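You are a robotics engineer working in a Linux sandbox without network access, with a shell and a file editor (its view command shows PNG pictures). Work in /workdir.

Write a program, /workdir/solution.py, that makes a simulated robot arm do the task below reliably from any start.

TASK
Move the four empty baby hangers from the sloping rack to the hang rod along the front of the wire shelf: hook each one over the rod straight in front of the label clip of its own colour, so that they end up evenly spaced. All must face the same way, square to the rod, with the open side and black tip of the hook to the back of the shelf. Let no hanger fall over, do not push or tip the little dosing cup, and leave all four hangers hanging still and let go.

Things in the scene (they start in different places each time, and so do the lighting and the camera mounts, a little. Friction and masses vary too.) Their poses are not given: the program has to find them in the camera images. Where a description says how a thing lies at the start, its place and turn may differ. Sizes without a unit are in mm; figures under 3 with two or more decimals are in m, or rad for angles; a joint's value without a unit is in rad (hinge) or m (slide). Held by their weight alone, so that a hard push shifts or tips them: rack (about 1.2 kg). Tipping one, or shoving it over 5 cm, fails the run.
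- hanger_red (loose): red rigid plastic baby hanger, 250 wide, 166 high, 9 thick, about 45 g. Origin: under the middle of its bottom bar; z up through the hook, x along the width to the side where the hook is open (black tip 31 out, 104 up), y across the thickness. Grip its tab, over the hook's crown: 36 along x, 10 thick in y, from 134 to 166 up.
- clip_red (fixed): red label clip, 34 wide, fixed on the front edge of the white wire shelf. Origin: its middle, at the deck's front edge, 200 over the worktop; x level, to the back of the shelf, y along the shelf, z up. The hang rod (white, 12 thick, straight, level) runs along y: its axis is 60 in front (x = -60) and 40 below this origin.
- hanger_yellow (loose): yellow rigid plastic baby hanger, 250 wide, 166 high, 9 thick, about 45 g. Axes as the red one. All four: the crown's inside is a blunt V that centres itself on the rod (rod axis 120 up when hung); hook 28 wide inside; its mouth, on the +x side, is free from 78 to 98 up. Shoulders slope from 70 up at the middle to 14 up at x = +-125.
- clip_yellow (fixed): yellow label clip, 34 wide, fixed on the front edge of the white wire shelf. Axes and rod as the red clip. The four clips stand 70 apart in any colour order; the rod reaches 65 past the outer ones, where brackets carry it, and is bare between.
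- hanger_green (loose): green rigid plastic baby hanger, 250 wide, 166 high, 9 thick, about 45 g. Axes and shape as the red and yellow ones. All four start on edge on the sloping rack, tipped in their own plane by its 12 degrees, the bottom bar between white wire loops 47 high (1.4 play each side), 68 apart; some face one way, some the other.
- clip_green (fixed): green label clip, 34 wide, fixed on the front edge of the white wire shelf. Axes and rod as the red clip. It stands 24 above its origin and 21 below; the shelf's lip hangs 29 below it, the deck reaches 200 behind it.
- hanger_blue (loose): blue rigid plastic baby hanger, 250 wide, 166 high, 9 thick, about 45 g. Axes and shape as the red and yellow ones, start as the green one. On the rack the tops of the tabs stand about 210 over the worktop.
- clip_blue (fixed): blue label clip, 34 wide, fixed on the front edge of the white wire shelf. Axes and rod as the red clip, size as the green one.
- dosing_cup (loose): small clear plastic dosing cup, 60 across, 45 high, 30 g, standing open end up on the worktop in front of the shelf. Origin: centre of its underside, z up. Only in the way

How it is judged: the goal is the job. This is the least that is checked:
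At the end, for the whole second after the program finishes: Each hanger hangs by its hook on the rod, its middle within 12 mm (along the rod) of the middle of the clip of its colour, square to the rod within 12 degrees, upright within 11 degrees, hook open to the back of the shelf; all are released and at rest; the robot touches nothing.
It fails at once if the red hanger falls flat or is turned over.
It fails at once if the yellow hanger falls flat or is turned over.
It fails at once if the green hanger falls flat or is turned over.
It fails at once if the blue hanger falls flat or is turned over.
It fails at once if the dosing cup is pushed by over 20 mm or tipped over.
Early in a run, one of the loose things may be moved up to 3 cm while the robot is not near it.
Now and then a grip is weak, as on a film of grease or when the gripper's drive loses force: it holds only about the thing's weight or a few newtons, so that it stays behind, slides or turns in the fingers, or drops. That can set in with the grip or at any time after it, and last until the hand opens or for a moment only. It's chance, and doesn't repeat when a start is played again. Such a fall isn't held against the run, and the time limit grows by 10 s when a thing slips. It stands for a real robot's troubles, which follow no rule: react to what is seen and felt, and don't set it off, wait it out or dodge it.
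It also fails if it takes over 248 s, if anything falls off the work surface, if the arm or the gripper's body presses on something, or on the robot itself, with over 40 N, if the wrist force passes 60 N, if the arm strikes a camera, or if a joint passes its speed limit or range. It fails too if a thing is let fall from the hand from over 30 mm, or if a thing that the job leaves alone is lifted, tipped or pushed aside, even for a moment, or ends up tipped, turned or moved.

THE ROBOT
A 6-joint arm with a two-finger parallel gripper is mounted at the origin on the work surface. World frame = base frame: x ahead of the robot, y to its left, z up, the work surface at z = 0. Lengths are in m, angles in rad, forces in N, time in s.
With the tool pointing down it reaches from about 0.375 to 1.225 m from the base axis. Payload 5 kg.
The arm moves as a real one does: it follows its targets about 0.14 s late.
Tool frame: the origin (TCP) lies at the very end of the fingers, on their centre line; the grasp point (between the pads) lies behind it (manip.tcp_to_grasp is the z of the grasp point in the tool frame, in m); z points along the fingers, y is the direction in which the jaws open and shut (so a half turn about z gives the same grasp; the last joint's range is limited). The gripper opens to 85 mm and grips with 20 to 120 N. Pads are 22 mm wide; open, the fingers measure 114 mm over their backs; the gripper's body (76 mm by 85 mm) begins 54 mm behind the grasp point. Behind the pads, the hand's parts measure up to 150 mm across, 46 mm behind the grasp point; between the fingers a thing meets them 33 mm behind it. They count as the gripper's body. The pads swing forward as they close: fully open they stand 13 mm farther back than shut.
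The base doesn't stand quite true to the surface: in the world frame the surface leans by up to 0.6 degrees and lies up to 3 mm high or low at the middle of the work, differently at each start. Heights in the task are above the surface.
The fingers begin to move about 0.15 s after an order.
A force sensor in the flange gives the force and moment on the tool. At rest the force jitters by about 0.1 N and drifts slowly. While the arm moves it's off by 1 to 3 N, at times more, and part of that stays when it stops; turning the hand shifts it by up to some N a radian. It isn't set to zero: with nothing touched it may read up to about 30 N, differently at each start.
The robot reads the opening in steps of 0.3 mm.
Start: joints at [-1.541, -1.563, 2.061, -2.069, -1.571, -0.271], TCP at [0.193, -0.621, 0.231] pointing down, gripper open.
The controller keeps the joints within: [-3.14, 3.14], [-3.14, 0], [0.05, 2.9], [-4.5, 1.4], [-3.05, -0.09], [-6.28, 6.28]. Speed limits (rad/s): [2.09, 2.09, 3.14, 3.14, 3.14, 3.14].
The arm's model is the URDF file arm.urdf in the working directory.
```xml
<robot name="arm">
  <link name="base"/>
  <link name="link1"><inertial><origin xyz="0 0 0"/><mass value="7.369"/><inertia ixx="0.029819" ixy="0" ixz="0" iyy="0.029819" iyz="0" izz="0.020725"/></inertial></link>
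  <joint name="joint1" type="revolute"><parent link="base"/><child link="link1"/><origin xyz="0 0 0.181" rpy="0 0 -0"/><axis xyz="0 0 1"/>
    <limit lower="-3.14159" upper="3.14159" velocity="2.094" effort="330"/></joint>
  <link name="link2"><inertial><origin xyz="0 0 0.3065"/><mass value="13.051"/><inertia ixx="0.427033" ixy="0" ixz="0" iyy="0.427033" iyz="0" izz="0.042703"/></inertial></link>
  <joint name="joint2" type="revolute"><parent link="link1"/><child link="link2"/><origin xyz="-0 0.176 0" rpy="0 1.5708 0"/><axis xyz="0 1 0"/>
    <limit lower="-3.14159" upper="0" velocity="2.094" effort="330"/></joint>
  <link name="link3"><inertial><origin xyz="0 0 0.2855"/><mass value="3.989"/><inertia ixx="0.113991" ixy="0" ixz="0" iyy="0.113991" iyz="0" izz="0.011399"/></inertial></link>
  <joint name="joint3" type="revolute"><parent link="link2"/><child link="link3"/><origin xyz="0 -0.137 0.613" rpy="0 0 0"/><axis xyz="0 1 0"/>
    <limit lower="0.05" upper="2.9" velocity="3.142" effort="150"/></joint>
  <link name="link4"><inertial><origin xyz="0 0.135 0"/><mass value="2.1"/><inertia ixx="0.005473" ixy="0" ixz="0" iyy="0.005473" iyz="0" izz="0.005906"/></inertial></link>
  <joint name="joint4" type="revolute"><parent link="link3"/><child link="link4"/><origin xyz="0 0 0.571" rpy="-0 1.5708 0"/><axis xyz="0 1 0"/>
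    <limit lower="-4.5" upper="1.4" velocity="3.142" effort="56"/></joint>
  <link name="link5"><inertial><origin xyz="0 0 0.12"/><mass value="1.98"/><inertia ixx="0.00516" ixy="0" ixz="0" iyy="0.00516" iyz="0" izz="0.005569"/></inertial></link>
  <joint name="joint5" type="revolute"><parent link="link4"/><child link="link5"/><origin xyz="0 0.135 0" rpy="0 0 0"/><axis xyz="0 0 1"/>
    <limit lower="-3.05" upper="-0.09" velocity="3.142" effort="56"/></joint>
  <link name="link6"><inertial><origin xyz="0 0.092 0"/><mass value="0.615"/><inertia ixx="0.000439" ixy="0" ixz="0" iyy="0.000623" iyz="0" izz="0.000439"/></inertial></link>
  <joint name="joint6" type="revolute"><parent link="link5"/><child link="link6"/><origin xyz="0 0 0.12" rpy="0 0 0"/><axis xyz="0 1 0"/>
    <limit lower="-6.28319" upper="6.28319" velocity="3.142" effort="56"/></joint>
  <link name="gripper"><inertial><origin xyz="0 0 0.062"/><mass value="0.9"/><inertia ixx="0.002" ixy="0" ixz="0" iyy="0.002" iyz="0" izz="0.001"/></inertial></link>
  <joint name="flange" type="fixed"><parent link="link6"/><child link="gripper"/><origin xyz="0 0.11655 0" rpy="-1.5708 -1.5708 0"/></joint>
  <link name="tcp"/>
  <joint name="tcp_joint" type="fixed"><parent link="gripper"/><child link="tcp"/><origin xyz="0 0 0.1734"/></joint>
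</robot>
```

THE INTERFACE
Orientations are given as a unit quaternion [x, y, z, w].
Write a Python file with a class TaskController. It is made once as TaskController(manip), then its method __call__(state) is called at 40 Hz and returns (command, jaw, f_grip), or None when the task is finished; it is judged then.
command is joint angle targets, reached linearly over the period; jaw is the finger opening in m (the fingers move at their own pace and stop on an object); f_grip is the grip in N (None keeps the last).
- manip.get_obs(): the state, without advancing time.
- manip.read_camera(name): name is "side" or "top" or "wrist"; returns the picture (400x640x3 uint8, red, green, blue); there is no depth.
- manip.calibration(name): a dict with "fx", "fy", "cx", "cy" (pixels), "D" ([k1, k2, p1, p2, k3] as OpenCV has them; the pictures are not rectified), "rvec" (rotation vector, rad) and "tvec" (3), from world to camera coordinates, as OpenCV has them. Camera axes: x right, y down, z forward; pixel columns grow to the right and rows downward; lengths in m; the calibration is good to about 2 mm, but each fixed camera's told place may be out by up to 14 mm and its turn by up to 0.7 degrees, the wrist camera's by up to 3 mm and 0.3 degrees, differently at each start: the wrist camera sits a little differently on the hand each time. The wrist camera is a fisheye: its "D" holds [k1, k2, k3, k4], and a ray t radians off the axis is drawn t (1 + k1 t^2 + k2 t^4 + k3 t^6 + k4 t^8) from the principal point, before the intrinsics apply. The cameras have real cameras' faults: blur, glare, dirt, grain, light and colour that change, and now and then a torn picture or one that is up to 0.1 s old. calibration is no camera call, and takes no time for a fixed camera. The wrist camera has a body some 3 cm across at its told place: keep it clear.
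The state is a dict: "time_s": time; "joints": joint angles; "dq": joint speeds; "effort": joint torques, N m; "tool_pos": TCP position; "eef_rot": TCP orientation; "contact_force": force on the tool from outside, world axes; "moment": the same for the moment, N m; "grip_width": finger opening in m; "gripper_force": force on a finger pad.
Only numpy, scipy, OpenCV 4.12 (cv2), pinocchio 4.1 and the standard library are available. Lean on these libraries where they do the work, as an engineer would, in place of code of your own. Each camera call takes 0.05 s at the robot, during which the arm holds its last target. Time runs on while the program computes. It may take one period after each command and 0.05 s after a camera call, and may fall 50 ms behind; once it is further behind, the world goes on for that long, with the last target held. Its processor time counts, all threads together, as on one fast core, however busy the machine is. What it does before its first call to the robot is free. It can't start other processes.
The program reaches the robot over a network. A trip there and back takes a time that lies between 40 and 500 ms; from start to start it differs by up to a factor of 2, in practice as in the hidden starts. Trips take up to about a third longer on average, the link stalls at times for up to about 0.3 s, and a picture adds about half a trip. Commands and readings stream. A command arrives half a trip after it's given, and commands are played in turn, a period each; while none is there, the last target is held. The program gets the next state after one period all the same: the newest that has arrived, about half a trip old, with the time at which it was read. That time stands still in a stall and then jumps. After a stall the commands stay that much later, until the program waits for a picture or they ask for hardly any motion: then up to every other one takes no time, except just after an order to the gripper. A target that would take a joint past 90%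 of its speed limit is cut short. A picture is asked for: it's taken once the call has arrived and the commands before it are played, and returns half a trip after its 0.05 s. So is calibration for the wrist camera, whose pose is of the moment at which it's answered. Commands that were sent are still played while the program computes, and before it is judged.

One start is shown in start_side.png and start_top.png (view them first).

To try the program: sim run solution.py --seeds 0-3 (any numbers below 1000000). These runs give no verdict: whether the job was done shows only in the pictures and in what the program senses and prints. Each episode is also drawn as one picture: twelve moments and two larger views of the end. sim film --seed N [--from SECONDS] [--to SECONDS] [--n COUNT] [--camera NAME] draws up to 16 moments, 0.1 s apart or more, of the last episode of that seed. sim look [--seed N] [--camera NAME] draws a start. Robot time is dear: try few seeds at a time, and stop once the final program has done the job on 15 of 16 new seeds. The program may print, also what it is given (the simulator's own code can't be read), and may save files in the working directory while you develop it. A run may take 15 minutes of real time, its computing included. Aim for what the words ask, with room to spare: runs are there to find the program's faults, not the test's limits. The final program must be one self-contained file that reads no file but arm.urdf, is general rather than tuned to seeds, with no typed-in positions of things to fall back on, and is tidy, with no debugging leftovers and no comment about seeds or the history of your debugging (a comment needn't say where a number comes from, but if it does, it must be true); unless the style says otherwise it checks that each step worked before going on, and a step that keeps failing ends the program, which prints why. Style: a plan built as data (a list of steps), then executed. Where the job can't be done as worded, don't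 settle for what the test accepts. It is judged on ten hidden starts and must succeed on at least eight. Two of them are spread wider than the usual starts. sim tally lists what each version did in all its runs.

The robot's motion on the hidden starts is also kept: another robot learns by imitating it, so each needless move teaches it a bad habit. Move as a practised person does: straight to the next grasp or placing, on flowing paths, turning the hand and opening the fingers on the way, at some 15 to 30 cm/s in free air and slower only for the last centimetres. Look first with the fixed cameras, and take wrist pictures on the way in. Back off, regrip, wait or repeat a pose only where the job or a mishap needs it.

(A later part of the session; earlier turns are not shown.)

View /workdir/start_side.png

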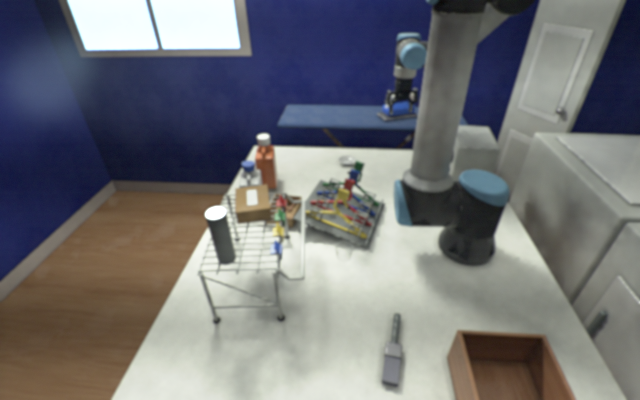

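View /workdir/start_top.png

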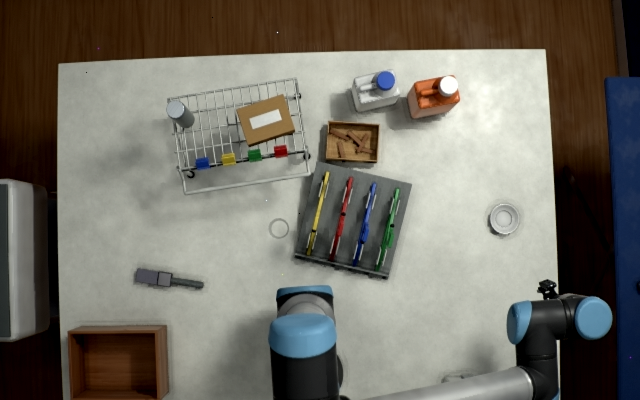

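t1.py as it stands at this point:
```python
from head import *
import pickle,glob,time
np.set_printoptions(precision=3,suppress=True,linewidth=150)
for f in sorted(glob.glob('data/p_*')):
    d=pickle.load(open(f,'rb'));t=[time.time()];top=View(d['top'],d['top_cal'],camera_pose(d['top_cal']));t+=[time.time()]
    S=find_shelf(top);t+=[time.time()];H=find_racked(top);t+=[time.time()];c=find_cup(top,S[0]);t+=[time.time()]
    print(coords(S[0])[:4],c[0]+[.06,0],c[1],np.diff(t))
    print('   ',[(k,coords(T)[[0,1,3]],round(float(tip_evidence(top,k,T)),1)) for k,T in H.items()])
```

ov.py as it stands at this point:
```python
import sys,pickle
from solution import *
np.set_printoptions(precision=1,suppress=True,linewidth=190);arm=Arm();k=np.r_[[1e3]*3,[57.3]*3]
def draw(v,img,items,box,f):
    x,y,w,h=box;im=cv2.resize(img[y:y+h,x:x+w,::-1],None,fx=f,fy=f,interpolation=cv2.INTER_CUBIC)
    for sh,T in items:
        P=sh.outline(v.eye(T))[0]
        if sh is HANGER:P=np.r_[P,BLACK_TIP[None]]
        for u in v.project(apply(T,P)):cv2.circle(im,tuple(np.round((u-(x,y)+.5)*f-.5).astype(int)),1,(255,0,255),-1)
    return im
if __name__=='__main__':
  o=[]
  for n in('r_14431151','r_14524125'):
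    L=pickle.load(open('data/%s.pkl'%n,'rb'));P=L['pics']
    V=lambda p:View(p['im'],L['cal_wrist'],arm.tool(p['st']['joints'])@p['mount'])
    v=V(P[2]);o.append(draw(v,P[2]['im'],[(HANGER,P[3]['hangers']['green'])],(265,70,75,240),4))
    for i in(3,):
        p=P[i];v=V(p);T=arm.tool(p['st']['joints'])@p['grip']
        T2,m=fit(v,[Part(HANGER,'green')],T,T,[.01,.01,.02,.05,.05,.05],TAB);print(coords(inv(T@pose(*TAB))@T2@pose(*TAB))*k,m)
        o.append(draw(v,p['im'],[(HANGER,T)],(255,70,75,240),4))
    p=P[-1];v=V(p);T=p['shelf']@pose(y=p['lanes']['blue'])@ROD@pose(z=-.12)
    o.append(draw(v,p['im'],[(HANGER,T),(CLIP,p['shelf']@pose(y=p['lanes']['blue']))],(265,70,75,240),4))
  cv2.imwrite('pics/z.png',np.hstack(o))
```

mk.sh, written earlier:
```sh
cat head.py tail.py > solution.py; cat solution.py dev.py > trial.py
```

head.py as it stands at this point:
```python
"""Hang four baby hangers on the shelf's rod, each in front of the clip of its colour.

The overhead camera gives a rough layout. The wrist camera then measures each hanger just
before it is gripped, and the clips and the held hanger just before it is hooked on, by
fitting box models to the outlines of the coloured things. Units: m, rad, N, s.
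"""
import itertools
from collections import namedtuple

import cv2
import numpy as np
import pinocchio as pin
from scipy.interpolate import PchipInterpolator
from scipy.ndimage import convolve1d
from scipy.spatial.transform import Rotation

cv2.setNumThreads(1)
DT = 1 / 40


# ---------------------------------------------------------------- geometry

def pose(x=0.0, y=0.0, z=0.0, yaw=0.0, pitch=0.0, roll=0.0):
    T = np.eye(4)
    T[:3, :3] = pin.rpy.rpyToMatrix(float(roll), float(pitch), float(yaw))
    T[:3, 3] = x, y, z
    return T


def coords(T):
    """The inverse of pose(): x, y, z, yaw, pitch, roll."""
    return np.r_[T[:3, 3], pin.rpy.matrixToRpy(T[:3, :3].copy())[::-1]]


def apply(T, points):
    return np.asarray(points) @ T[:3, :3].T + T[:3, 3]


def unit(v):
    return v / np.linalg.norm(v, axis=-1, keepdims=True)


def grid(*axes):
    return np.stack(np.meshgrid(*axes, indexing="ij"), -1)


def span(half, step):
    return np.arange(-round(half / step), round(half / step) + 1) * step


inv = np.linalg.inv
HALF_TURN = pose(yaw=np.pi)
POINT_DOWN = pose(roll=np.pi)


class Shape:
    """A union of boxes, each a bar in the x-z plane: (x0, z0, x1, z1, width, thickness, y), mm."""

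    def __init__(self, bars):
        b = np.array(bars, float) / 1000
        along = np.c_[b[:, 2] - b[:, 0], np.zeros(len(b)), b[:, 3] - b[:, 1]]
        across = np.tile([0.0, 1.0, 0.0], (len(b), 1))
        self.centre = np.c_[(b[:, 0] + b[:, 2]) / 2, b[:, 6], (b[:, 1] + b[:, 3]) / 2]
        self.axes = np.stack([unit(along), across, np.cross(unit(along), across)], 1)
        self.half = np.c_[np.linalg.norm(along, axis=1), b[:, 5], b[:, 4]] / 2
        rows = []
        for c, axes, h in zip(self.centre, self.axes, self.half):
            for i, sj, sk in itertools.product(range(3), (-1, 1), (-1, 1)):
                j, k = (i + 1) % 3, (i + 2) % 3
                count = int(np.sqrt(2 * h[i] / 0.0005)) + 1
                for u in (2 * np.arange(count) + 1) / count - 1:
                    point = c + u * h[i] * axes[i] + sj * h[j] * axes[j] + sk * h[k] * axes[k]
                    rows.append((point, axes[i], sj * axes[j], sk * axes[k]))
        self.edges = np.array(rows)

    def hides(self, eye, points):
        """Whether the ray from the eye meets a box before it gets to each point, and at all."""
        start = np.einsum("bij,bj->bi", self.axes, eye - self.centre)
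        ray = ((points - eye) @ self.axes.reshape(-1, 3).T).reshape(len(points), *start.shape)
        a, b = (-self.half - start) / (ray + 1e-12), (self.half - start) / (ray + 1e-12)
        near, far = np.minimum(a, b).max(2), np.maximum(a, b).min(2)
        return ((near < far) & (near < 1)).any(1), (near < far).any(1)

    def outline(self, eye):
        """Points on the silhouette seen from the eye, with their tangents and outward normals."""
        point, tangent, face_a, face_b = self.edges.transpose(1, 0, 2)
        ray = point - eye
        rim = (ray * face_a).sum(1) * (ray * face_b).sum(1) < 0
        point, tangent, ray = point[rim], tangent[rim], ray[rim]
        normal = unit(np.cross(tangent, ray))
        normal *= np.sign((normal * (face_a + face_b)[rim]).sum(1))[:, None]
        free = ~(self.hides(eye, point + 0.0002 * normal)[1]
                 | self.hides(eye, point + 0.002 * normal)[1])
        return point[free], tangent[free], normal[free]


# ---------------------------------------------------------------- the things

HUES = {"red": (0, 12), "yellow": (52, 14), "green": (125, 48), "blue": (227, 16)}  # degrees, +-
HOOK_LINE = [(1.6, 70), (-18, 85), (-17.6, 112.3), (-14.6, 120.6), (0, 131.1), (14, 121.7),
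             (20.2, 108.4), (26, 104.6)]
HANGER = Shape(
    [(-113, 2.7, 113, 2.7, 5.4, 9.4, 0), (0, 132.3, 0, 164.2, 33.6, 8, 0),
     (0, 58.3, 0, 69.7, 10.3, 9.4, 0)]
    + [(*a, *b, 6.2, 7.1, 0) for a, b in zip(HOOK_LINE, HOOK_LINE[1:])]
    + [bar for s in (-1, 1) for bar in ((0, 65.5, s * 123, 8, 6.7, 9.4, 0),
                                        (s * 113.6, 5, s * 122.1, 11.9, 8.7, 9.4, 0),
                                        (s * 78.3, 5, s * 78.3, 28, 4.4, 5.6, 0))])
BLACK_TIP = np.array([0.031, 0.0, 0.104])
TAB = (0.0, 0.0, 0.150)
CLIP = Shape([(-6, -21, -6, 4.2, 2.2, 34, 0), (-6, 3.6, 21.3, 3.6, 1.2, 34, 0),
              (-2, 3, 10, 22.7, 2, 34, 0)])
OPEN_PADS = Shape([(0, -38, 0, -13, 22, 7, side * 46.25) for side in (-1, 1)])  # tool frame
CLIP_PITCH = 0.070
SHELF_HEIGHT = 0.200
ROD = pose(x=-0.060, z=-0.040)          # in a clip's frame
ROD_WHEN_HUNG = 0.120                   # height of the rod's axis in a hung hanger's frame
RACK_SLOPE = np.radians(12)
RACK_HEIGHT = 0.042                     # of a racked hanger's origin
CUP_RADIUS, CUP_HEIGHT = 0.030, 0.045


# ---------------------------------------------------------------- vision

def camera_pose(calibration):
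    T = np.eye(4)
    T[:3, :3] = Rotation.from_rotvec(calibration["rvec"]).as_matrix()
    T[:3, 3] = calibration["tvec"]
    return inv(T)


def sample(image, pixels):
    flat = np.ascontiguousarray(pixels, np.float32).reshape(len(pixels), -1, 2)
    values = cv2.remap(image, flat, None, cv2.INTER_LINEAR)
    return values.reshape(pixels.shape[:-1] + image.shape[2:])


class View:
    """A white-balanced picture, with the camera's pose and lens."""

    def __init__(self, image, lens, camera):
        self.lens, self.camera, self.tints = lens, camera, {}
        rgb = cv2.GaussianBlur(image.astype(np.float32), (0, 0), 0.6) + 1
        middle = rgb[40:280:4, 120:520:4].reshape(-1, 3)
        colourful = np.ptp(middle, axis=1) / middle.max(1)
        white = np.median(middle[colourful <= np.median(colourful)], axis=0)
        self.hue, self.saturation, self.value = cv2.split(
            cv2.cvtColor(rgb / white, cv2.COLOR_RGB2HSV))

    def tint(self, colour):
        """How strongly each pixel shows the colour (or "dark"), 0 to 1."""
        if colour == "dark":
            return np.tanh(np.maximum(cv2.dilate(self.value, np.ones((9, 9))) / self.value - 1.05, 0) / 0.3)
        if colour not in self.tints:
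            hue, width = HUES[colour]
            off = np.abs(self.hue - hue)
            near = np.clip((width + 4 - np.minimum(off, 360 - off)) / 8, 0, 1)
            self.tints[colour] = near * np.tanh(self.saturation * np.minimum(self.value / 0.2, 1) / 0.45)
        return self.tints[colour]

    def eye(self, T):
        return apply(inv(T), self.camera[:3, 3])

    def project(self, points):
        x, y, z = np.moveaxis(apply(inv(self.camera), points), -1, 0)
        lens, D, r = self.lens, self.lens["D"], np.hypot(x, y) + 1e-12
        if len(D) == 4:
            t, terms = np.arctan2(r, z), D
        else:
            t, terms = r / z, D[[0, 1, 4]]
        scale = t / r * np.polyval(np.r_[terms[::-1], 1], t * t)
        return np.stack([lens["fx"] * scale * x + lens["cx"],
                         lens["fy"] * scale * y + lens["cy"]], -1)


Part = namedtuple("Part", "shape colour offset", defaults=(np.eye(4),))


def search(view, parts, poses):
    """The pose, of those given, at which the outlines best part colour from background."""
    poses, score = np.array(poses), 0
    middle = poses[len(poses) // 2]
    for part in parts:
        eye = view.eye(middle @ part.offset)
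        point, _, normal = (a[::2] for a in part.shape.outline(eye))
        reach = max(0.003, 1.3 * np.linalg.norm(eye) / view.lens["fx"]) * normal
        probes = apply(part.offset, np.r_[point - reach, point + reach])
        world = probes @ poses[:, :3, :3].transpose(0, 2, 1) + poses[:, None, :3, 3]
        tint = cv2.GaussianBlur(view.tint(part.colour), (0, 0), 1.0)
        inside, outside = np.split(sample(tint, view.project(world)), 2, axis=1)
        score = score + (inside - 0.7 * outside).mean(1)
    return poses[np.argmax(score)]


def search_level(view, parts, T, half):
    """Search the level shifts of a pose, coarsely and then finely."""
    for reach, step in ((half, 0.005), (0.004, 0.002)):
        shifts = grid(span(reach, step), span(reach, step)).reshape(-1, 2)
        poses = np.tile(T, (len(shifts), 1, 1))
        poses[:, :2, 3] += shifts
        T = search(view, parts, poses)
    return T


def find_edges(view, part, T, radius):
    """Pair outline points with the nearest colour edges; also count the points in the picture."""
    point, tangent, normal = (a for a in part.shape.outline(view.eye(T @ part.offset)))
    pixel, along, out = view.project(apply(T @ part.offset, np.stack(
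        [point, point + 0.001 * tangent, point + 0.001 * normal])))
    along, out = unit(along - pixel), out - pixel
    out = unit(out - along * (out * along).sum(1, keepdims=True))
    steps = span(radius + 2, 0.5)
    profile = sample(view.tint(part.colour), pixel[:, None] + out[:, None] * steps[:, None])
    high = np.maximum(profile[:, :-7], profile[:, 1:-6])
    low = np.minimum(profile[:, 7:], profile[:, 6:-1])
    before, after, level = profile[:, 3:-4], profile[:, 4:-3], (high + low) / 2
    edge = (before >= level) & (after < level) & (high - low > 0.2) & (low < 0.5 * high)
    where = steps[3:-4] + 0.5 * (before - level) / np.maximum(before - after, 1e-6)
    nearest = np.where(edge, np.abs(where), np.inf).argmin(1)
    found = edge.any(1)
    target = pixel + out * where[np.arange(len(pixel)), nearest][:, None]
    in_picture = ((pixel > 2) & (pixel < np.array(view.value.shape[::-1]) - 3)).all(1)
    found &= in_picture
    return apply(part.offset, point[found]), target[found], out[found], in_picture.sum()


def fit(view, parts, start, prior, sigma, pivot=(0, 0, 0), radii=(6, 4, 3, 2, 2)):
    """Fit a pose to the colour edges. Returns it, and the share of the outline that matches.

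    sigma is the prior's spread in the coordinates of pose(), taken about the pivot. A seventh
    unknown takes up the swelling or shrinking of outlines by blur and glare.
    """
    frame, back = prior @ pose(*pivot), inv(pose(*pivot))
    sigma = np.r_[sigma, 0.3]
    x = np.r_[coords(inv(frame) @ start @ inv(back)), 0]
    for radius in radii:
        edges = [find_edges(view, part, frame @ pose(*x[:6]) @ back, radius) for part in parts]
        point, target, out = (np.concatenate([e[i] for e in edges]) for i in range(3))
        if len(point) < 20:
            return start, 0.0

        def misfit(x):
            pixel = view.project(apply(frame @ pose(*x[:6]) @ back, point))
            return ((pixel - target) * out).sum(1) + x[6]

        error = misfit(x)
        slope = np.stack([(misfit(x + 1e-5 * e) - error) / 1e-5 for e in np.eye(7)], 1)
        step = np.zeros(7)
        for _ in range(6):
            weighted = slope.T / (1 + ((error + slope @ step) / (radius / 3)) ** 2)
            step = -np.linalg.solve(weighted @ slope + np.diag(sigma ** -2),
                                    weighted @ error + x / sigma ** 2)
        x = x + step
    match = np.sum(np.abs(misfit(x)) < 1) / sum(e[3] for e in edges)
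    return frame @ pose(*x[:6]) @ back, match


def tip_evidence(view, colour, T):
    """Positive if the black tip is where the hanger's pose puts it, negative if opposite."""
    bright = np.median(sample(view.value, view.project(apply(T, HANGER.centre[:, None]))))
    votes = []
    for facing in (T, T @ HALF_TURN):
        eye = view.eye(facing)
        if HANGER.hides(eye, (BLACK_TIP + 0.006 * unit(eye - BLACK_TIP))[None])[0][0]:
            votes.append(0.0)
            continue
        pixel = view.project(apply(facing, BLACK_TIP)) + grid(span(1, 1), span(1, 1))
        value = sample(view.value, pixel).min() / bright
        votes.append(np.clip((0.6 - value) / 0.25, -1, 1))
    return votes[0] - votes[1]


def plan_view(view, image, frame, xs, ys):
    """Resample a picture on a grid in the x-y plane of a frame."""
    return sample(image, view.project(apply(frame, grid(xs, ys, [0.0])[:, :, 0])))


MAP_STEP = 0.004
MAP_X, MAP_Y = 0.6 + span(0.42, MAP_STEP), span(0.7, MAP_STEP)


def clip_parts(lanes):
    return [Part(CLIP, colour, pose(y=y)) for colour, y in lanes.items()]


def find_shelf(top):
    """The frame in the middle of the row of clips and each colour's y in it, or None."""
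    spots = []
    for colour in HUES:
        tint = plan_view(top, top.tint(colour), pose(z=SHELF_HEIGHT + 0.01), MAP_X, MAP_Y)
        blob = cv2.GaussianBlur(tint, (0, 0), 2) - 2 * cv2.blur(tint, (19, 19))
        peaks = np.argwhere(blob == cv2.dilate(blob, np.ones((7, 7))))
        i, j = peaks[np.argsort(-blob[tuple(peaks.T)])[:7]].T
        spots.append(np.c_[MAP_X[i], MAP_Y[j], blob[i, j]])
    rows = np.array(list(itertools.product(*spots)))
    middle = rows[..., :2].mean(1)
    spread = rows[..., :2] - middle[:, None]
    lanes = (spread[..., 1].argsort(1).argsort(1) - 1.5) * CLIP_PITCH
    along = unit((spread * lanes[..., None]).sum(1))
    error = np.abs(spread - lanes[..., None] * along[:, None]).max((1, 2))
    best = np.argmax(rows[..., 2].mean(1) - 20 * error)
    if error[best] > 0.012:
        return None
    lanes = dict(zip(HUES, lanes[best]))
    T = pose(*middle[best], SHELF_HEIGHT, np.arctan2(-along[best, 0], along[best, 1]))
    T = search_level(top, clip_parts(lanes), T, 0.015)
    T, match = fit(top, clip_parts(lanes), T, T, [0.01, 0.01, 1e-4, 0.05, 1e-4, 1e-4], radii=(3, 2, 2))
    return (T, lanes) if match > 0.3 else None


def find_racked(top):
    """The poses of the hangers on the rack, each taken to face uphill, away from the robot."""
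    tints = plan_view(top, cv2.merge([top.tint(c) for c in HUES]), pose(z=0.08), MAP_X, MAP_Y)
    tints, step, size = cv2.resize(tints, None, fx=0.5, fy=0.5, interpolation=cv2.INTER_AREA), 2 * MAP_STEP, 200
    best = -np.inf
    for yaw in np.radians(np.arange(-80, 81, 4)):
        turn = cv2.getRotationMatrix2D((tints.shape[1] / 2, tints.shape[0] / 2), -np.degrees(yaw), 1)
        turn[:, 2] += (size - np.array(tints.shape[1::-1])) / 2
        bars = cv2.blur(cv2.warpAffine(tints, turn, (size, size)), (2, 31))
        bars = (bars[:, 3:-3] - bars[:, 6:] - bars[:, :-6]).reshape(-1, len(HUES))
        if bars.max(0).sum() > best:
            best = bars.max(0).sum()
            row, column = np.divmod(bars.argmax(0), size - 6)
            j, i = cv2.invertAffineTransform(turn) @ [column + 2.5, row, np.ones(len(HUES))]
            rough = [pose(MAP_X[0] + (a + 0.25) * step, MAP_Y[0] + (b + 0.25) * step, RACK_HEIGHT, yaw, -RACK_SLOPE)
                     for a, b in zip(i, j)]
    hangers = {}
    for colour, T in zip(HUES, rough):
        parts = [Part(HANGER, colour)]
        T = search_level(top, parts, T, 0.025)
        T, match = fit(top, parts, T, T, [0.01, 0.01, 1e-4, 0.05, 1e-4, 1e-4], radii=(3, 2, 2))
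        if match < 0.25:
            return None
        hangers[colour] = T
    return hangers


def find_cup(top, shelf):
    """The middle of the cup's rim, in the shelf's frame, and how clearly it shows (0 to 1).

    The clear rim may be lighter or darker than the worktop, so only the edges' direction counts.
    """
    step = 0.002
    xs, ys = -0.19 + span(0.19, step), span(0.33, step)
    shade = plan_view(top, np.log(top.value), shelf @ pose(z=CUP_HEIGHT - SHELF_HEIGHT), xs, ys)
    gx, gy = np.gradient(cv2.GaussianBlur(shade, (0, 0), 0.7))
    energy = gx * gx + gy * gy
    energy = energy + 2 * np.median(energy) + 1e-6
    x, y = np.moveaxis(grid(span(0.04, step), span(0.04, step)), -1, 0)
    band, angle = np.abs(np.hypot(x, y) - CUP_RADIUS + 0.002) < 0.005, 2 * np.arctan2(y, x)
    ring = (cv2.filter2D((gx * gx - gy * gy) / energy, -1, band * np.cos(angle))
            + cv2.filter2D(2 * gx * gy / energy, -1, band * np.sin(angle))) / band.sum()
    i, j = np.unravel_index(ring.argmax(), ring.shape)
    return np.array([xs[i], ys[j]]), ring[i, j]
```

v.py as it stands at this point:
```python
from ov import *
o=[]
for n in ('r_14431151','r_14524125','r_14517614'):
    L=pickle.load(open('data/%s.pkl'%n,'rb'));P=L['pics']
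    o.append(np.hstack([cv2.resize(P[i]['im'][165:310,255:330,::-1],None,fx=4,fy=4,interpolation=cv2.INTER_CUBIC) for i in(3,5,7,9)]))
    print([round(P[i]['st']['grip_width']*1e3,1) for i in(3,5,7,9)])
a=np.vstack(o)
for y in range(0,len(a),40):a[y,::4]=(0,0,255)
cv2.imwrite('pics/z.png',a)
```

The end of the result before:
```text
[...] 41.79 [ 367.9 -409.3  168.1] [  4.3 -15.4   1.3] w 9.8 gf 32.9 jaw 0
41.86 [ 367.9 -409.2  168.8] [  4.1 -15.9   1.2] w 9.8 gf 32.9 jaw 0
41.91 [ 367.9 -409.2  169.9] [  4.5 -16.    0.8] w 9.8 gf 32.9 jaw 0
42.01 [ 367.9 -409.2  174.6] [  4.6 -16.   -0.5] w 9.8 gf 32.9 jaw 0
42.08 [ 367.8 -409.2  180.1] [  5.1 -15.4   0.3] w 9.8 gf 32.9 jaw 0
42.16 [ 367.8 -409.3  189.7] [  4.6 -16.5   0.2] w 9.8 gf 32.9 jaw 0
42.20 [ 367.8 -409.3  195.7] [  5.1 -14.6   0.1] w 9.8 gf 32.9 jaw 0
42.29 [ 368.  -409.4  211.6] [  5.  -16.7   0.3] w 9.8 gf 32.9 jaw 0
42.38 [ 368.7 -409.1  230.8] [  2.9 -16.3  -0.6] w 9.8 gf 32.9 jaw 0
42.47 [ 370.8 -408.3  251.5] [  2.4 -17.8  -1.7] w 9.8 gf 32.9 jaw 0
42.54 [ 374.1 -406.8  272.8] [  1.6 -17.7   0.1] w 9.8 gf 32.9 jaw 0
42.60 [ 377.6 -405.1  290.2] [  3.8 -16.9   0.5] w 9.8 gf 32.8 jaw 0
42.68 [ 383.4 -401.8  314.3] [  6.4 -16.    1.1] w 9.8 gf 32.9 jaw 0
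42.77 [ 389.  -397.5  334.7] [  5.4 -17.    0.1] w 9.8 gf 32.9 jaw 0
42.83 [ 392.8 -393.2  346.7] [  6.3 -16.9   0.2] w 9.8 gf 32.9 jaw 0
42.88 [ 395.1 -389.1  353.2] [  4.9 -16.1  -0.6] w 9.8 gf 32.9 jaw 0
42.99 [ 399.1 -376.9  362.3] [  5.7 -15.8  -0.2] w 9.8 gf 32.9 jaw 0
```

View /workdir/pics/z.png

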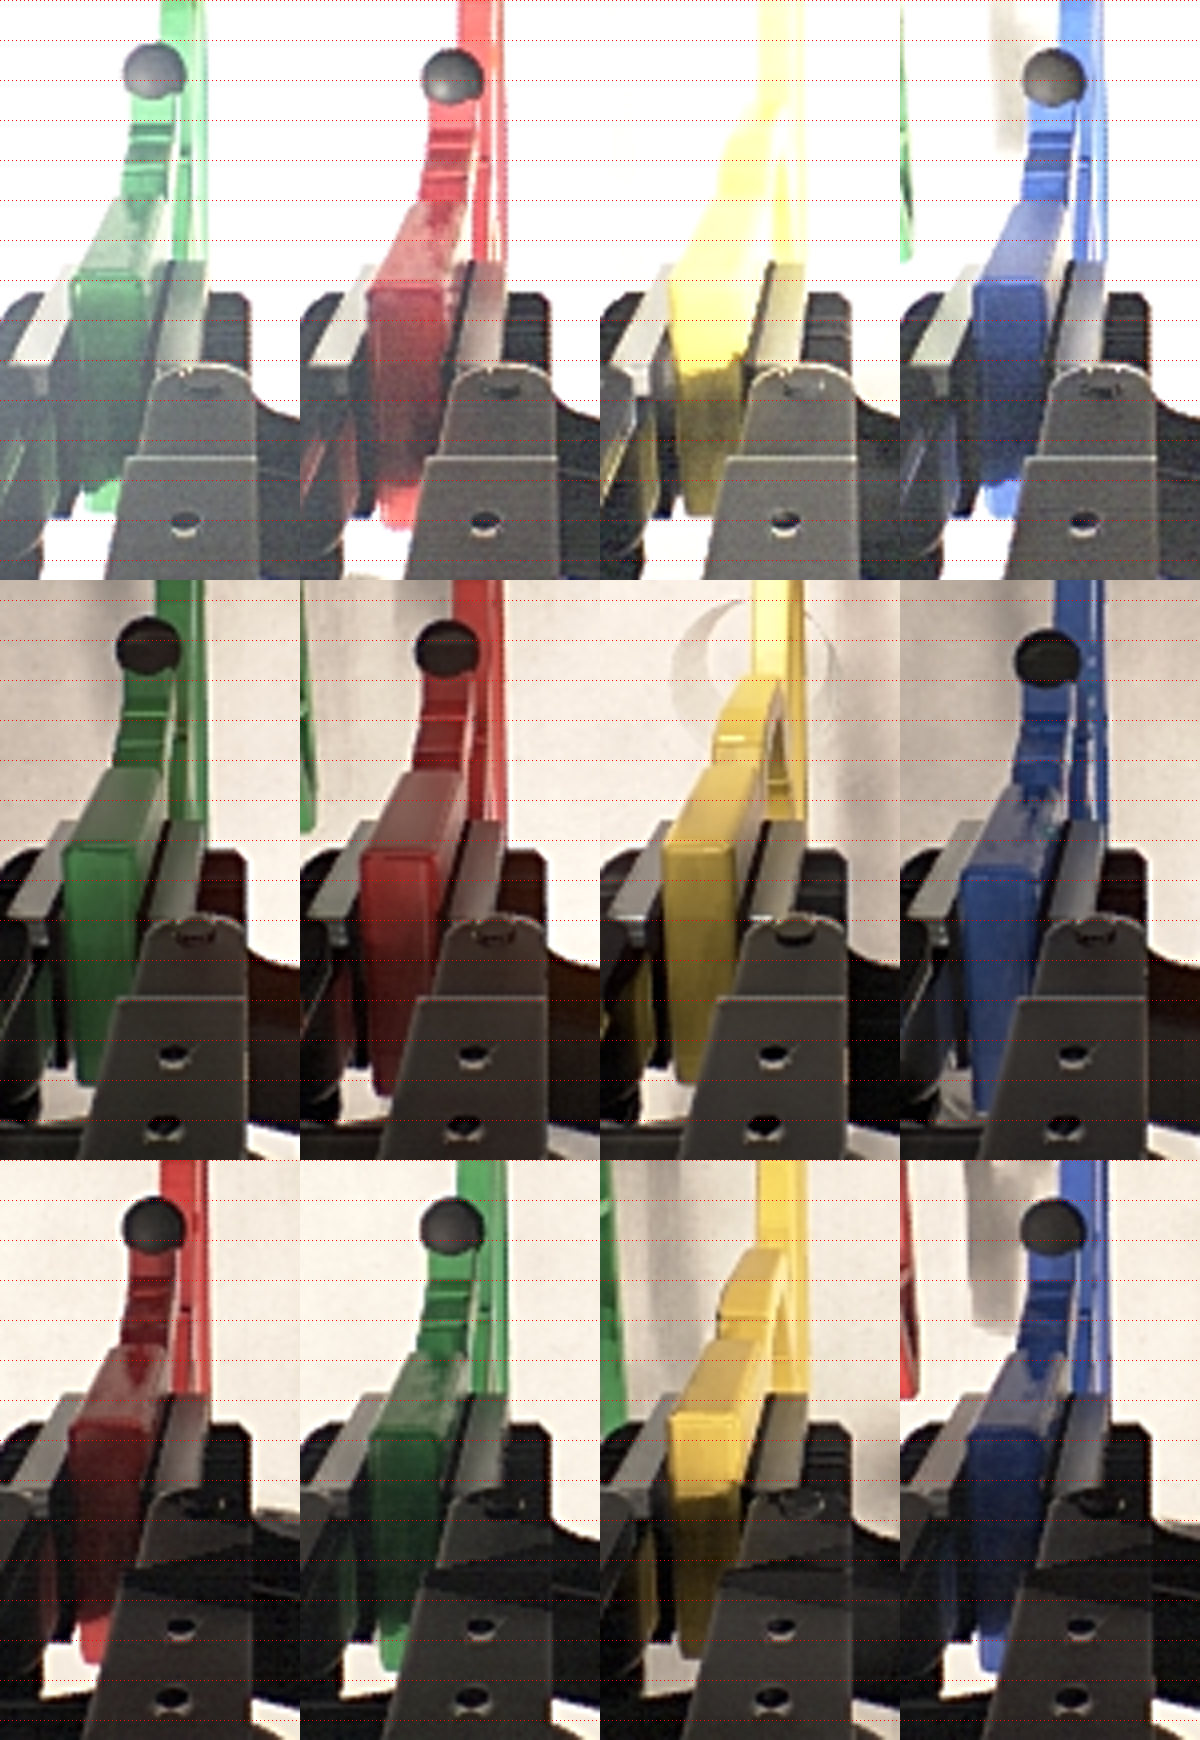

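```bash
cd /workdir; export OMP_NUM_THREADS=1 OPENBLAS_NUM_THREADS=1; python3 - <<'E'
s=open('head.py').read()
s=s.replace("OPEN_PADS = Shape([(0, -38, 0, -13, 22, 7, side * 46.25) for side in (-1, 1)])  # tool frame",
"""OPEN_PADS = Shape([(0, -40, 0, -14.5, 21, 6.5, side * 46) for side in (-1, 1)])  # tool frame
SHUT_FINGERS = Shape([bar for side in (-1, 1) for bar in ((0, -38, 0, 0, 22, 7, side * 8.5),
                                                          (0, -70, 0, -37, 38, 60, side * 38))])""")
s=s.replace("""        self.lens, self.camera, self.tints = lens, camera, {}
""","""        self.lens, self.camera, self.tints = lens, camera, {}
        self.blockers = []      # (shape, pose) of things known to stand in the way
""")
s=s.replace("""    def project(self, points):""","""    def outline(self, shape, T):
        \"\"\"The shape's outline at pose T, in its own frame, less what the blockers hide.\"\"\"
        point, tangent, normal = shape.outline(self.eye(T))
        seen = np.ones(len(point), bool)
        for (blocker, at), side in itertools.product(self.blockers, (-0.001, 0.0)):
            seen &= ~blocker.hides(self.eye(at), apply(inv(at) @ T, point + side * normal))[0]
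        return point[seen], tangent[seen], normal[seen]

    def project(self, points):""")
s=s.replace("(a for a in part.shape.outline(view.eye(T @ part.offset)))","view.outline(part.shape, T @ part.offset)")
s=s.replace("part.shape.outline(eye))","view.outline(part.shape, middle @ part.offset))")
s=s.replace("""        self.hue, self.saturation, self.value = cv2.split(
            cv2.cvtColor(rgb / white, cv2.COLOR_RGB2HSV))""","""        self.rgb = rgb / white
        self.hue, self.saturation, self.value = cv2.split(cv2.cvtColor(self.rgb, cv2.COLOR_RGB2HSV))""")
a=s.index("    xs, ys = -0.19");b=s.index("    x, y = np.moveaxis(grid(span(0.04")
s=s[:a]+"""    xs, ys = -0.17 + span(0.15, step), span(0.22, step)
    shade = plan_view(top, np.log(top.rgb), shelf @ pose(z=CUP_HEIGHT - SHELF_HEIGHT), xs, ys)
    gx, gy = np.gradient(cv2.GaussianBlur(shade, (0, 0), 0.5), axis=(0, 1))
    xx, yy, xy = (gx * gx).sum(2), (gy * gy).sum(2), (gx * gy).sum(2)
    energy = xx + yy + np.median(xx + yy) + 1e-6
"""+s[b:]
s=s.replace("(gx * gx - gy * gy) / energy","(xx - yy) / energy").replace("2 * gx * gy / energy","2 * xy / energy").replace("band * np.cos(angle))","band * np.cos(angle), borderType=0)").replace("band * np.sin(angle))","band * np.sin(angle), borderType=0)")
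open('head.py','w').write(s)
E
sh mk.sh; python3 t1.py; cat > v.py <<'E'
from ov import *
o=[];rng=np.random.default_rng(0)
def inhand(v,c,T):
    parts=[Part(HANGER,c)];F=T@pose(*TAB);B=inv(pose(*TAB))
    S=search(v,parts,[F@pose(x,0,z,0,p)@B for x in span(.006,.003) for z in -.008+span(.012,.004) for p in span(.36,.03)])
    return fit(v,parts,S,T,[.004,.001,.005,.01,.1,.01],TAB)
for n in 'r_14431151 r_14524125 r_14517614 r_14521778 r_14524489'.split():
    L=pickle.load(open('data/%s.pkl'%n,'rb'));P=L['pics'];print(n)
    M=P[1]['mount'];v=View(P[1]['im'],L['cal_wrist'],M);T,m=fit(v,[Part(OPEN_PADS,'dark')],np.eye(4),np.eye(4),[.002,.002,.001,1e-4,1e-4,1e-4],radii=(8,6,4,3,2));M=inv(T)@M;print(T[:3,3]*1e3)
    for i in(3,5,7,9):
        p=P[i];v=View(p['im'],L['cal_wrist'],M);v.blockers=[(SHUT_FINGERS,np.eye(4))];G=p['grip']
        c=max(HUES,key=lambda c:v.tint(c)[90:260,285:305].sum())
        T,m=inhand(v,c,G);r=[]
        for d in (pose(0,0,.008),pose(.002,0,.014,0,.15),pose(0,0,.003,0,-.2)):
            T2,m2=inhand(v,c,G@pose(*TAB)@d@inv(pose(*TAB)));r.append((coords(inv(T@pose(0,0,.12))@T2@pose(0,0,.12))*k)[[0,2,4]])
        print('  %-6s'%c,coords(inv(G@pose(*TAB))@T@pose(*TAB))*k,'%.2f'%m,*r)
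        if len(o)<6:
            im=draw(v,p['im'],[],(255,70,75,240),4)
            for u in v.project(apply(T,v.outline(HANGER,T)[0])):cv2.circle(im,tuple(np.round((u-(255,70)+.5)*4-.5).astype(int)),2,(255,0,255),-1)
            for u in v.project(SHUT_FINGERS.outline(v.eye(np.eye(4)))[0]):cv2.circle(im,tuple(np.round((u-(255,70)+.5)*4-.5).astype(int)),2,(255,255,0),-1)
            o.append(im)
cv2.imwrite('pics/z.png',np.hstack(o))
E
python3 v.py
```

View /workdir/pics/z.png

```text
[0.584 0.201 0.2   0.248] [-0.09  -0.076] 0.8114890358664772 [0.01  0.039 0.161 0.017]
    [('red', array([ 0.52 , -0.107, -0.102]), 1.2), ('yellow', array([ 0.504, -0.244, -0.119]), -0.8), ('green', array([ 0.512, -0.174, -0.116]), 0.9), ('blue', array([ 0.526, -0.038, -0.098]), -2.0)]
[0.677 0.085 0.2   0.175] [-0.188  0.07 ] 0.8949324174360795 [0.007 0.047 0.158 0.01 ]
r_14431151
[-2.1  1.1 -0.6]
  green  [ 3.1  0.8 -0.6  0.1  0.2 -0. ] 0.84 [0.6 1.3 0.4] [1.3 2.6 0.7] [0.  0.1 0. ]
  red    [3.3 0.7 2.6 0.3 0.7 0. ] 0.85 [0.5 1.2 0.3] [1.2 2.8 0.7] [-0.  0. -0.]
  yellow [-3.7 -1.3  0.1  0.3 -0.7  0.1] 0.89 [-0.6  1.2 -0.4] [-0.8  1.6 -0.4] [-0.5  0.9 -0.3]
  blue   [ 1.5  1.2 -1.5  0.1  0.   0. ] 0.83 [0.9 1.6 0.5] [1.8 3.5 1. ] [0.3 0.4 0.2]
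r_14524125
[ 0.6 -0.2  1.5]
  green  [ 0.9  1.   0.   0.2  0.3 -0.4] 0.86 [0.6 1.8 0.4] [1.8 8.3 1.6] [0.  0.2 0. ]
  red    [ 1.   1.   1.8  0.2  0.7 -0.3] 0.83 [0.9 4.1 0.8] [1.8 8.3 1.6] [0.1 0.1 0. ]
  yellow [-2.4 -0.9  0.7  0.  -0.6  0.1] 0.92 [-0.4  1.1 -0.3] [-0.6  1.8 -0.4] [-0.3  0.7 -0.2]
  blue   [-0.3  0.8  4.5  0.3  0.1 -0.4] 0.89 [0.5 1.2 0.3] [1.  2.4 0.6] [-0.   0.1 -0. ]
r_14517614
[2.1 0.5 1. ]
  red    [ 1.   0.2  1.1 -0.   1.2 -0.2] 0.89 [0.5 1.3 0.3] [1.  2.8 0.7] [0.  0.2 0. ]
  green  [-0.3  0.6  1.5  0.   0.  -0.2] 0.87 [0.6 1.2 0.4] [1.7 3.4 1. ] [-0.  0. -0.]
  yellow [-1.4 -0.9 -0.9 -0.  -0.2  0.3] 0.94 [-0.6  1.6 -0.4] [-1.1  3.5 -0.8] [-0.4  1.  -0.3]
  blue   [-1.3  0.9  1.   0.  -0.1 -0.5] 0.82 [1.8 3.  1. ] [4.2 7.1 2.4] [-0.3 -0.3 -0.1]
r_14521778
[-0.5  0.7 -1.4]
  green  [ 2.4  0.7  0.6  0.1  0.9 -0.2] 0.80 [0.6 1.3 0.4] [1.1 2.5 0.7] [0.1 0.2 0. ]
  red    [ 2.4  0.8 -0.5  0.1  0.8 -0.2] 0.75 [0.7 2.5 0.5] [1.5 6.4 1.3] [0.  0.2 0. ]
  yellow [-4.  -0.9  1.6 -0.1 -0.9  0.2] 0.90 [-0.4  1.1 -0.3] [-0.6  1.6 -0.4] [-0.1  0.5 -0.1]
  blue   [ 0.4  0.8  4.5  0.  -0.1 -0.2] 0.73 [0.7 1.9 0.5] [2.3 4.7 1.3] [0.  0.1 0. ]
r_14524489
[-0.7 -0.8  0.3]
  red    [ 0.8  0.9  2.2  0.   4.1 -0.2] 0.83 [0.2 1.3 0.2] [1.  7.7 1.2] [-0.4 -0.3 -0.2]
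  green  [ 1.2  0.9  5.2  0.1  0.9 -0.1] 0.86 [0.4 0.9 0.2] [0.9 1.9 0.5] [-0.  -0.1 -0. ]
  yellow [ 0.5 -1.1  1.6  0.1 -2.1  0.3] 0.93 [-1.4  2.7 -0.8] [-1.3  2.7 -0.8] [-0.8  1.5 -0.5]
  blue   [ 1.6  0.8  3.5  0.2  0.9 -0.3] 0.82 [0.3 1.7 0.3] [1.3 6.4 1.2] [-0.3 -0.1 -0.1]
Traceback (most recent call last):
  File "/workdir/t1.py", line 8, in <module>
    print('   ',[(k,coords(T)[[0,1,3]],round(float(tip_evidence(top,k,T)),1)) for k,T in H.items()])
                                                                                         ^^^^^^^
AttributeError: 'NoneType' object has no attribute 'items'
```

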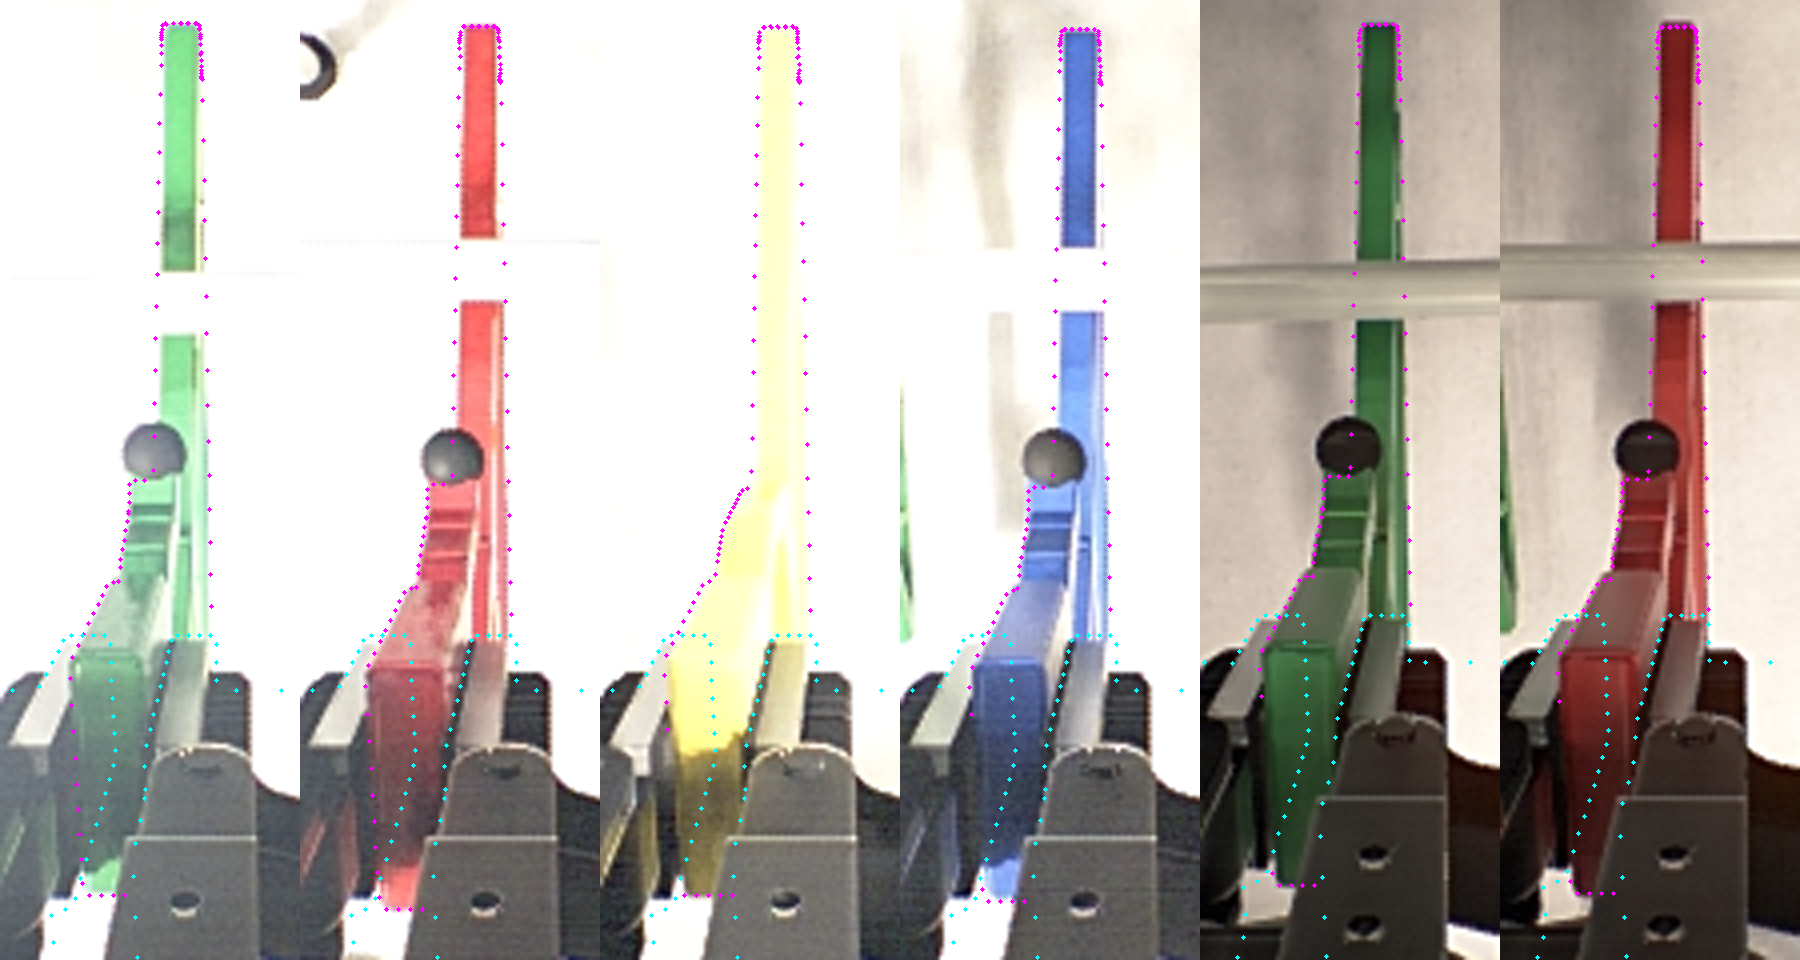

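```bash
cd /workdir; export OMP_NUM_THREADS=1 OPENBLAS_NUM_THREADS=1; cat > v.py <<'E'
from ov import *
import glob,solution
f0=solution.fit
def f(*a,**k):
    r=f0(*a,**k);print(round(r[1],2),end=' ');return r
solution.fit=f;o=[]
for n,fn in enumerate(sorted(glob.glob('data/p_*'))):
    d=pickle.load(open(fn,'rb'));top=View(d['top'],d['top_cal'],camera_pose(d['top_cal']))
    S=find_shelf(top);find_racked(top);print(find_cup(top,S[0]))
    if n in(1,4,6):o.append(np.hstack([top.tint(c)[110:270,280:500]*255 for c in HUES]))
cv2.imwrite('pics/z.png',cv2.resize(np.vstack(o),None,fx=2,fy=2))
E
python3 v.py
```

View /workdir/pics/z.png

```text
0.85 0.92 0.53 0.78 0.91 (array([-0.2, -0.1]), np.float64(0.8114890358664772))
0.95 0.85 0.64 0.82 0.19 (array([-0.2,  0.1]), np.float64(0.8949324174360795))
0.91 0.91 0.8 0.78 0.83 (array([-0.3, -0.1]), np.float64(0.9212424538352273))
0.81 0.8 0.91 0.88 0.18 (array([-0.2, -0.2]), np.float64(0.8697156039151278))
0.88 0.89 0.94 0.87 0.27 (array([-0.2, -0.2]), np.float64(0.7810519131747159))
0.78 0.87 0.94 0.85 0.7 (array([-0.1, -0.1]), np.float64(0.5584399830211293))
0.92 0.99 0.92 0.92 0.96 (array([-0.3, -0.1]), np.float64(0.8267779957164417))
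0.94 0.7 0.66 0.73 0.72 (array([-0.1, -0.2]), np.float64(0.47286290255459873))
[ WARN:0@2.018] global loadsave.cpp:1063 imwrite_ Unsupported depth image for selected encoder is fallbacked to CV_8U.
```

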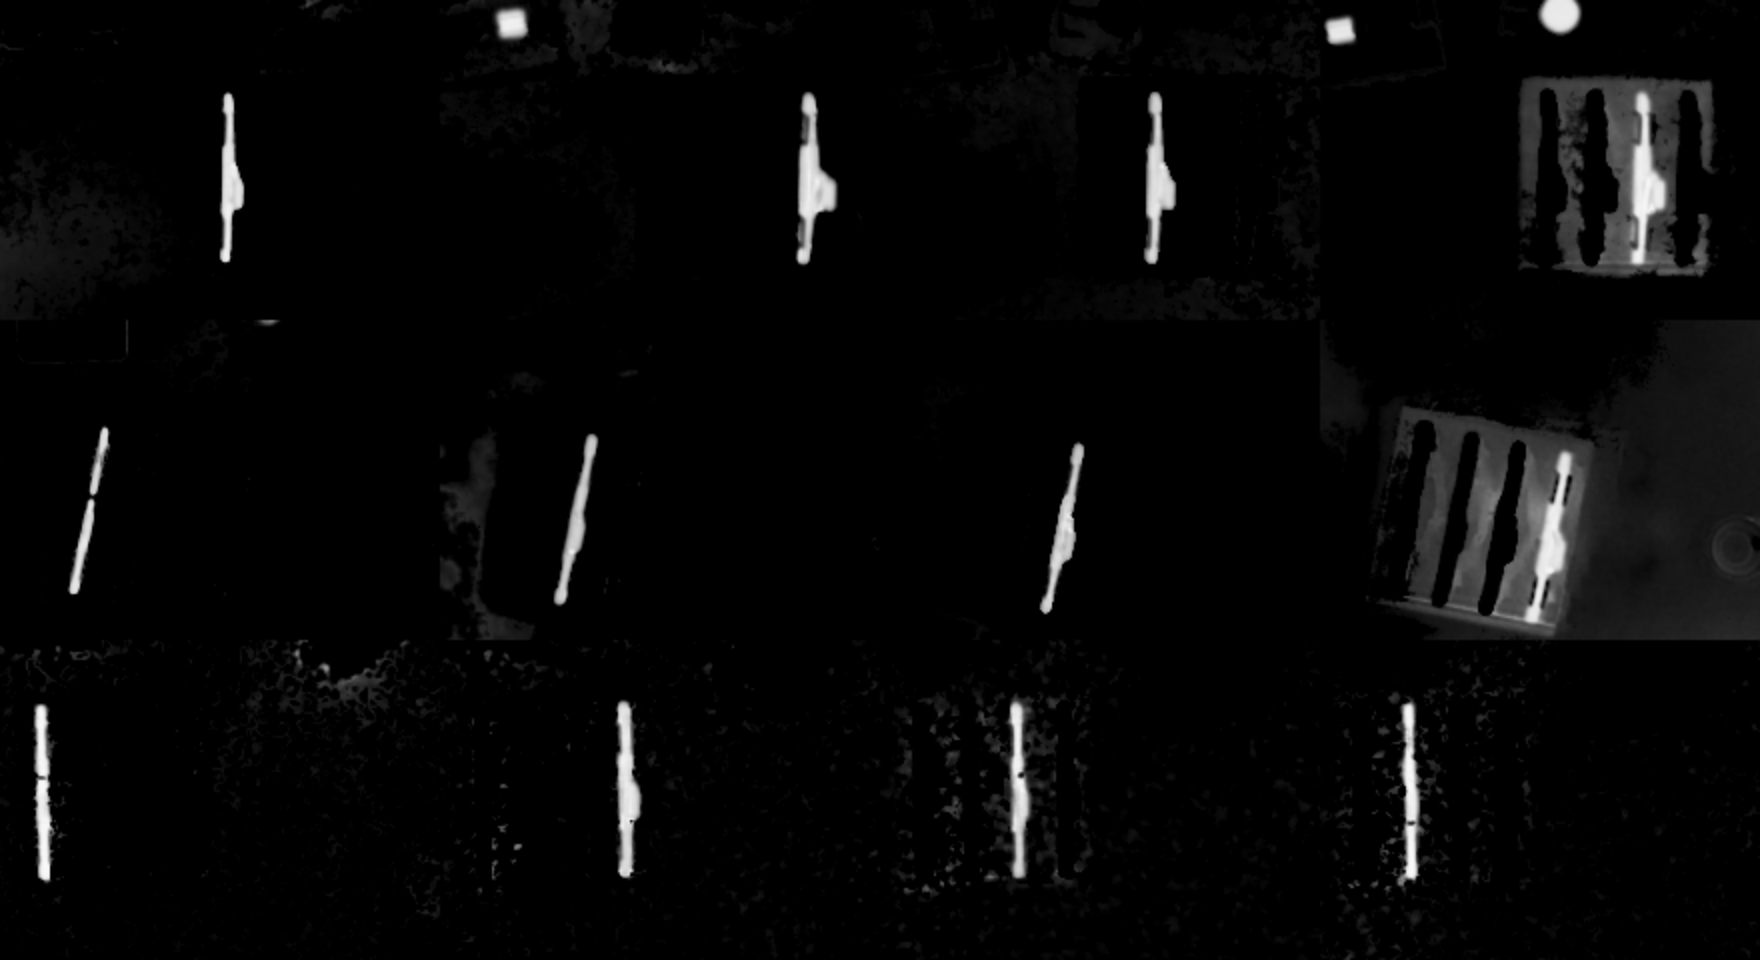

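```bash
cd /workdir; export OMP_NUM_THREADS=1 OPENBLAS_NUM_THREADS=1; python3 - <<'E'
s=open('head.py').read()
s=s.replace('''HUES = {"red": (0, 12), "yellow": (52, 14), "green": (125, 48), "blue": (227, 16)}  # degrees, +-''',
'''# Hue and its tolerance in degrees, and the saturation that grey things can take on in that hue.
HUES = {"red": (0, 12, 0.04), "yellow": (52, 14, 0.03), "green": (125, 48, 0.04),
        "blue": (227, 16, 0.14)}''')
s=s.replace("hue, width = HUES","hue, width, floor = HUES")
s=s.replace("            self.tints[colour] = near * np.tanh(self.saturation * np.minimum(self.value / 0.2, 1) / 0.45)","""            strength = np.maximum(self.saturation * np.minimum(self.value / 0.2, 1) - floor, 0)
            self.tints[colour] = near * np.tanh(strength / 0.45)""")
s=s.replace("low < 0.5 * high","low < 0.6 * high")
a=s.index("    band, angle =");b=s.index("    i, j = np.unravel_index(ring")
s=s[:a]+"""    band, angle = np.abs(np.hypot(x, y) - CUP_RADIUS + 0.002) < 0.004, np.arctan2(y, x)
    sector = np.round(angle / (np.pi / 4)) % 8
    votes = [sum(cv2.filter2D(part / energy, -1, arc * wave(2 * angle) / arc.sum())
                 for part, wave in ((xx - yy, np.cos), (2 * xy, np.sin)))
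             for arc in (band & (sector == k) for k in range(8))]
    ring = np.sort(votes, axis=0)[1:4].mean(0)      # the rim must show nearly all the way round
"""+s[b:]
s=s.replace("-0.17 + span(0.15, step), span(0.22, step)","-0.17 + span(0.17, step), span(0.30, step)")
open('head.py','w').write(s)
E
sh mk.sh; cat > v.py <<'E'
from ov import *
import glob,solution,time
np.set_printoptions(precision=3)
f0=solution.fit
def f(*a,**k):
    r=f0(*a,**k);print(round(r[1],2),end=' ');return r
solution.fit=f;o=[]
D=[(d['top'],d['top_cal']) for d in (pickle.load(open(fn,'rb')) for fn in sorted(glob.glob('data/p_*')))]+[(d['pics'][0]['im'],d['cal_top']) for d in (pickle.load(open(fn,'rb')) for fn in sorted(glob.glob('data/r_*')))]
for im,cal in D:
    top=View(im,cal,camera_pose(cal))
    S=find_shelf(top);H=find_racked(top);t=time.time();c=find_cup(top,S[0]);t=time.time()-t
    u=top.project(apply(S[0],[*c[0],-.155]));im=cv2.inpaint(im,cv2.circle(np.zeros((400,640),np.uint8),tuple(u.astype(int)),15,1,-1),3,cv2.INPAINT_TELEA)
    print(c[0],round(c[1],2),'false',round(find_cup(View(im,cal,camera_pose(cal)),S[0])[1],2),round(t,3),[round(float(tip_evidence(top,k,T)),1) for k,T in H.items()])
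E
python3 v.py
```

```text
0.88 0.92 0.58 0.79 1.0 [-0.148 -0.078] 0.77 false 0.48 0.051 [1.2, -0.9, 0.9, -2.0]
0.95 0.85 0.66 0.87 0.76 [-0.25   0.072] 0.85 false 0.42 0.05 [1.5, -1.0, 1.8, -2.0]
0.89 0.9 0.8 0.79 0.8 [-0.29  -0.058] 0.89 false 0.47 0.05 [1.3, -1.1, 1.4, -2.0]
0.85 0.8 0.93 0.86 0.8 [-0.184 -0.192] 0.88 false 0.52 0.053 [1.4, -1.4, 0.7, -1.4]
0.84 0.89 0.94 0.87 0.76 [-0.178 -0.196] 0.86 false 0.51 0.051 [1.9, -0.7, 1.3, -1.3]
0.76 0.89 0.96 0.91 0.66 [-0.084 -0.074] 0.52 false 0.41 0.05 [2.0, -1.7, 2.0, -1.9]
0.91 0.99 0.9 0.93 0.98 [-0.26  -0.102] 0.81 false 0.34 0.05 [2.0, -1.0, 2.0, -1.9]
0.89 0.7 0.69 0.76 0.72 [-0.27  -0.256] 0.91 false 0.63 0.049 [1.5, -0.3, 0.9, -1.1]
0.89 0.91 0.79 0.79 0.8 [-0.292 -0.058] 0.89 false 0.47 0.054 [1.3, -1.1, 1.4, -2.0]
0.86 0.9 0.96 0.9 0.76 [-0.176 -0.2  ] 0.84 false 0.53 0.052 [1.9, -0.6, 1.3, -1.4]
0.88 0.92 0.93 0.94 0.99 [-0.258 -0.104] 0.8 false 0.38 0.054 [2.0, -0.9, 2.0, -1.6]
0.76 0.88 0.95 0.9 0.62 [-0.084 -0.074] 0.5 false 0.4 0.051 [2.0, -1.7, 2.0, -1.8]
0.89 0.7 0.65 0.77 0.72 [-0.27  -0.256] 0.9 false 0.62 0.055 [1.4, -0.3, 0.9, -1.1]
```

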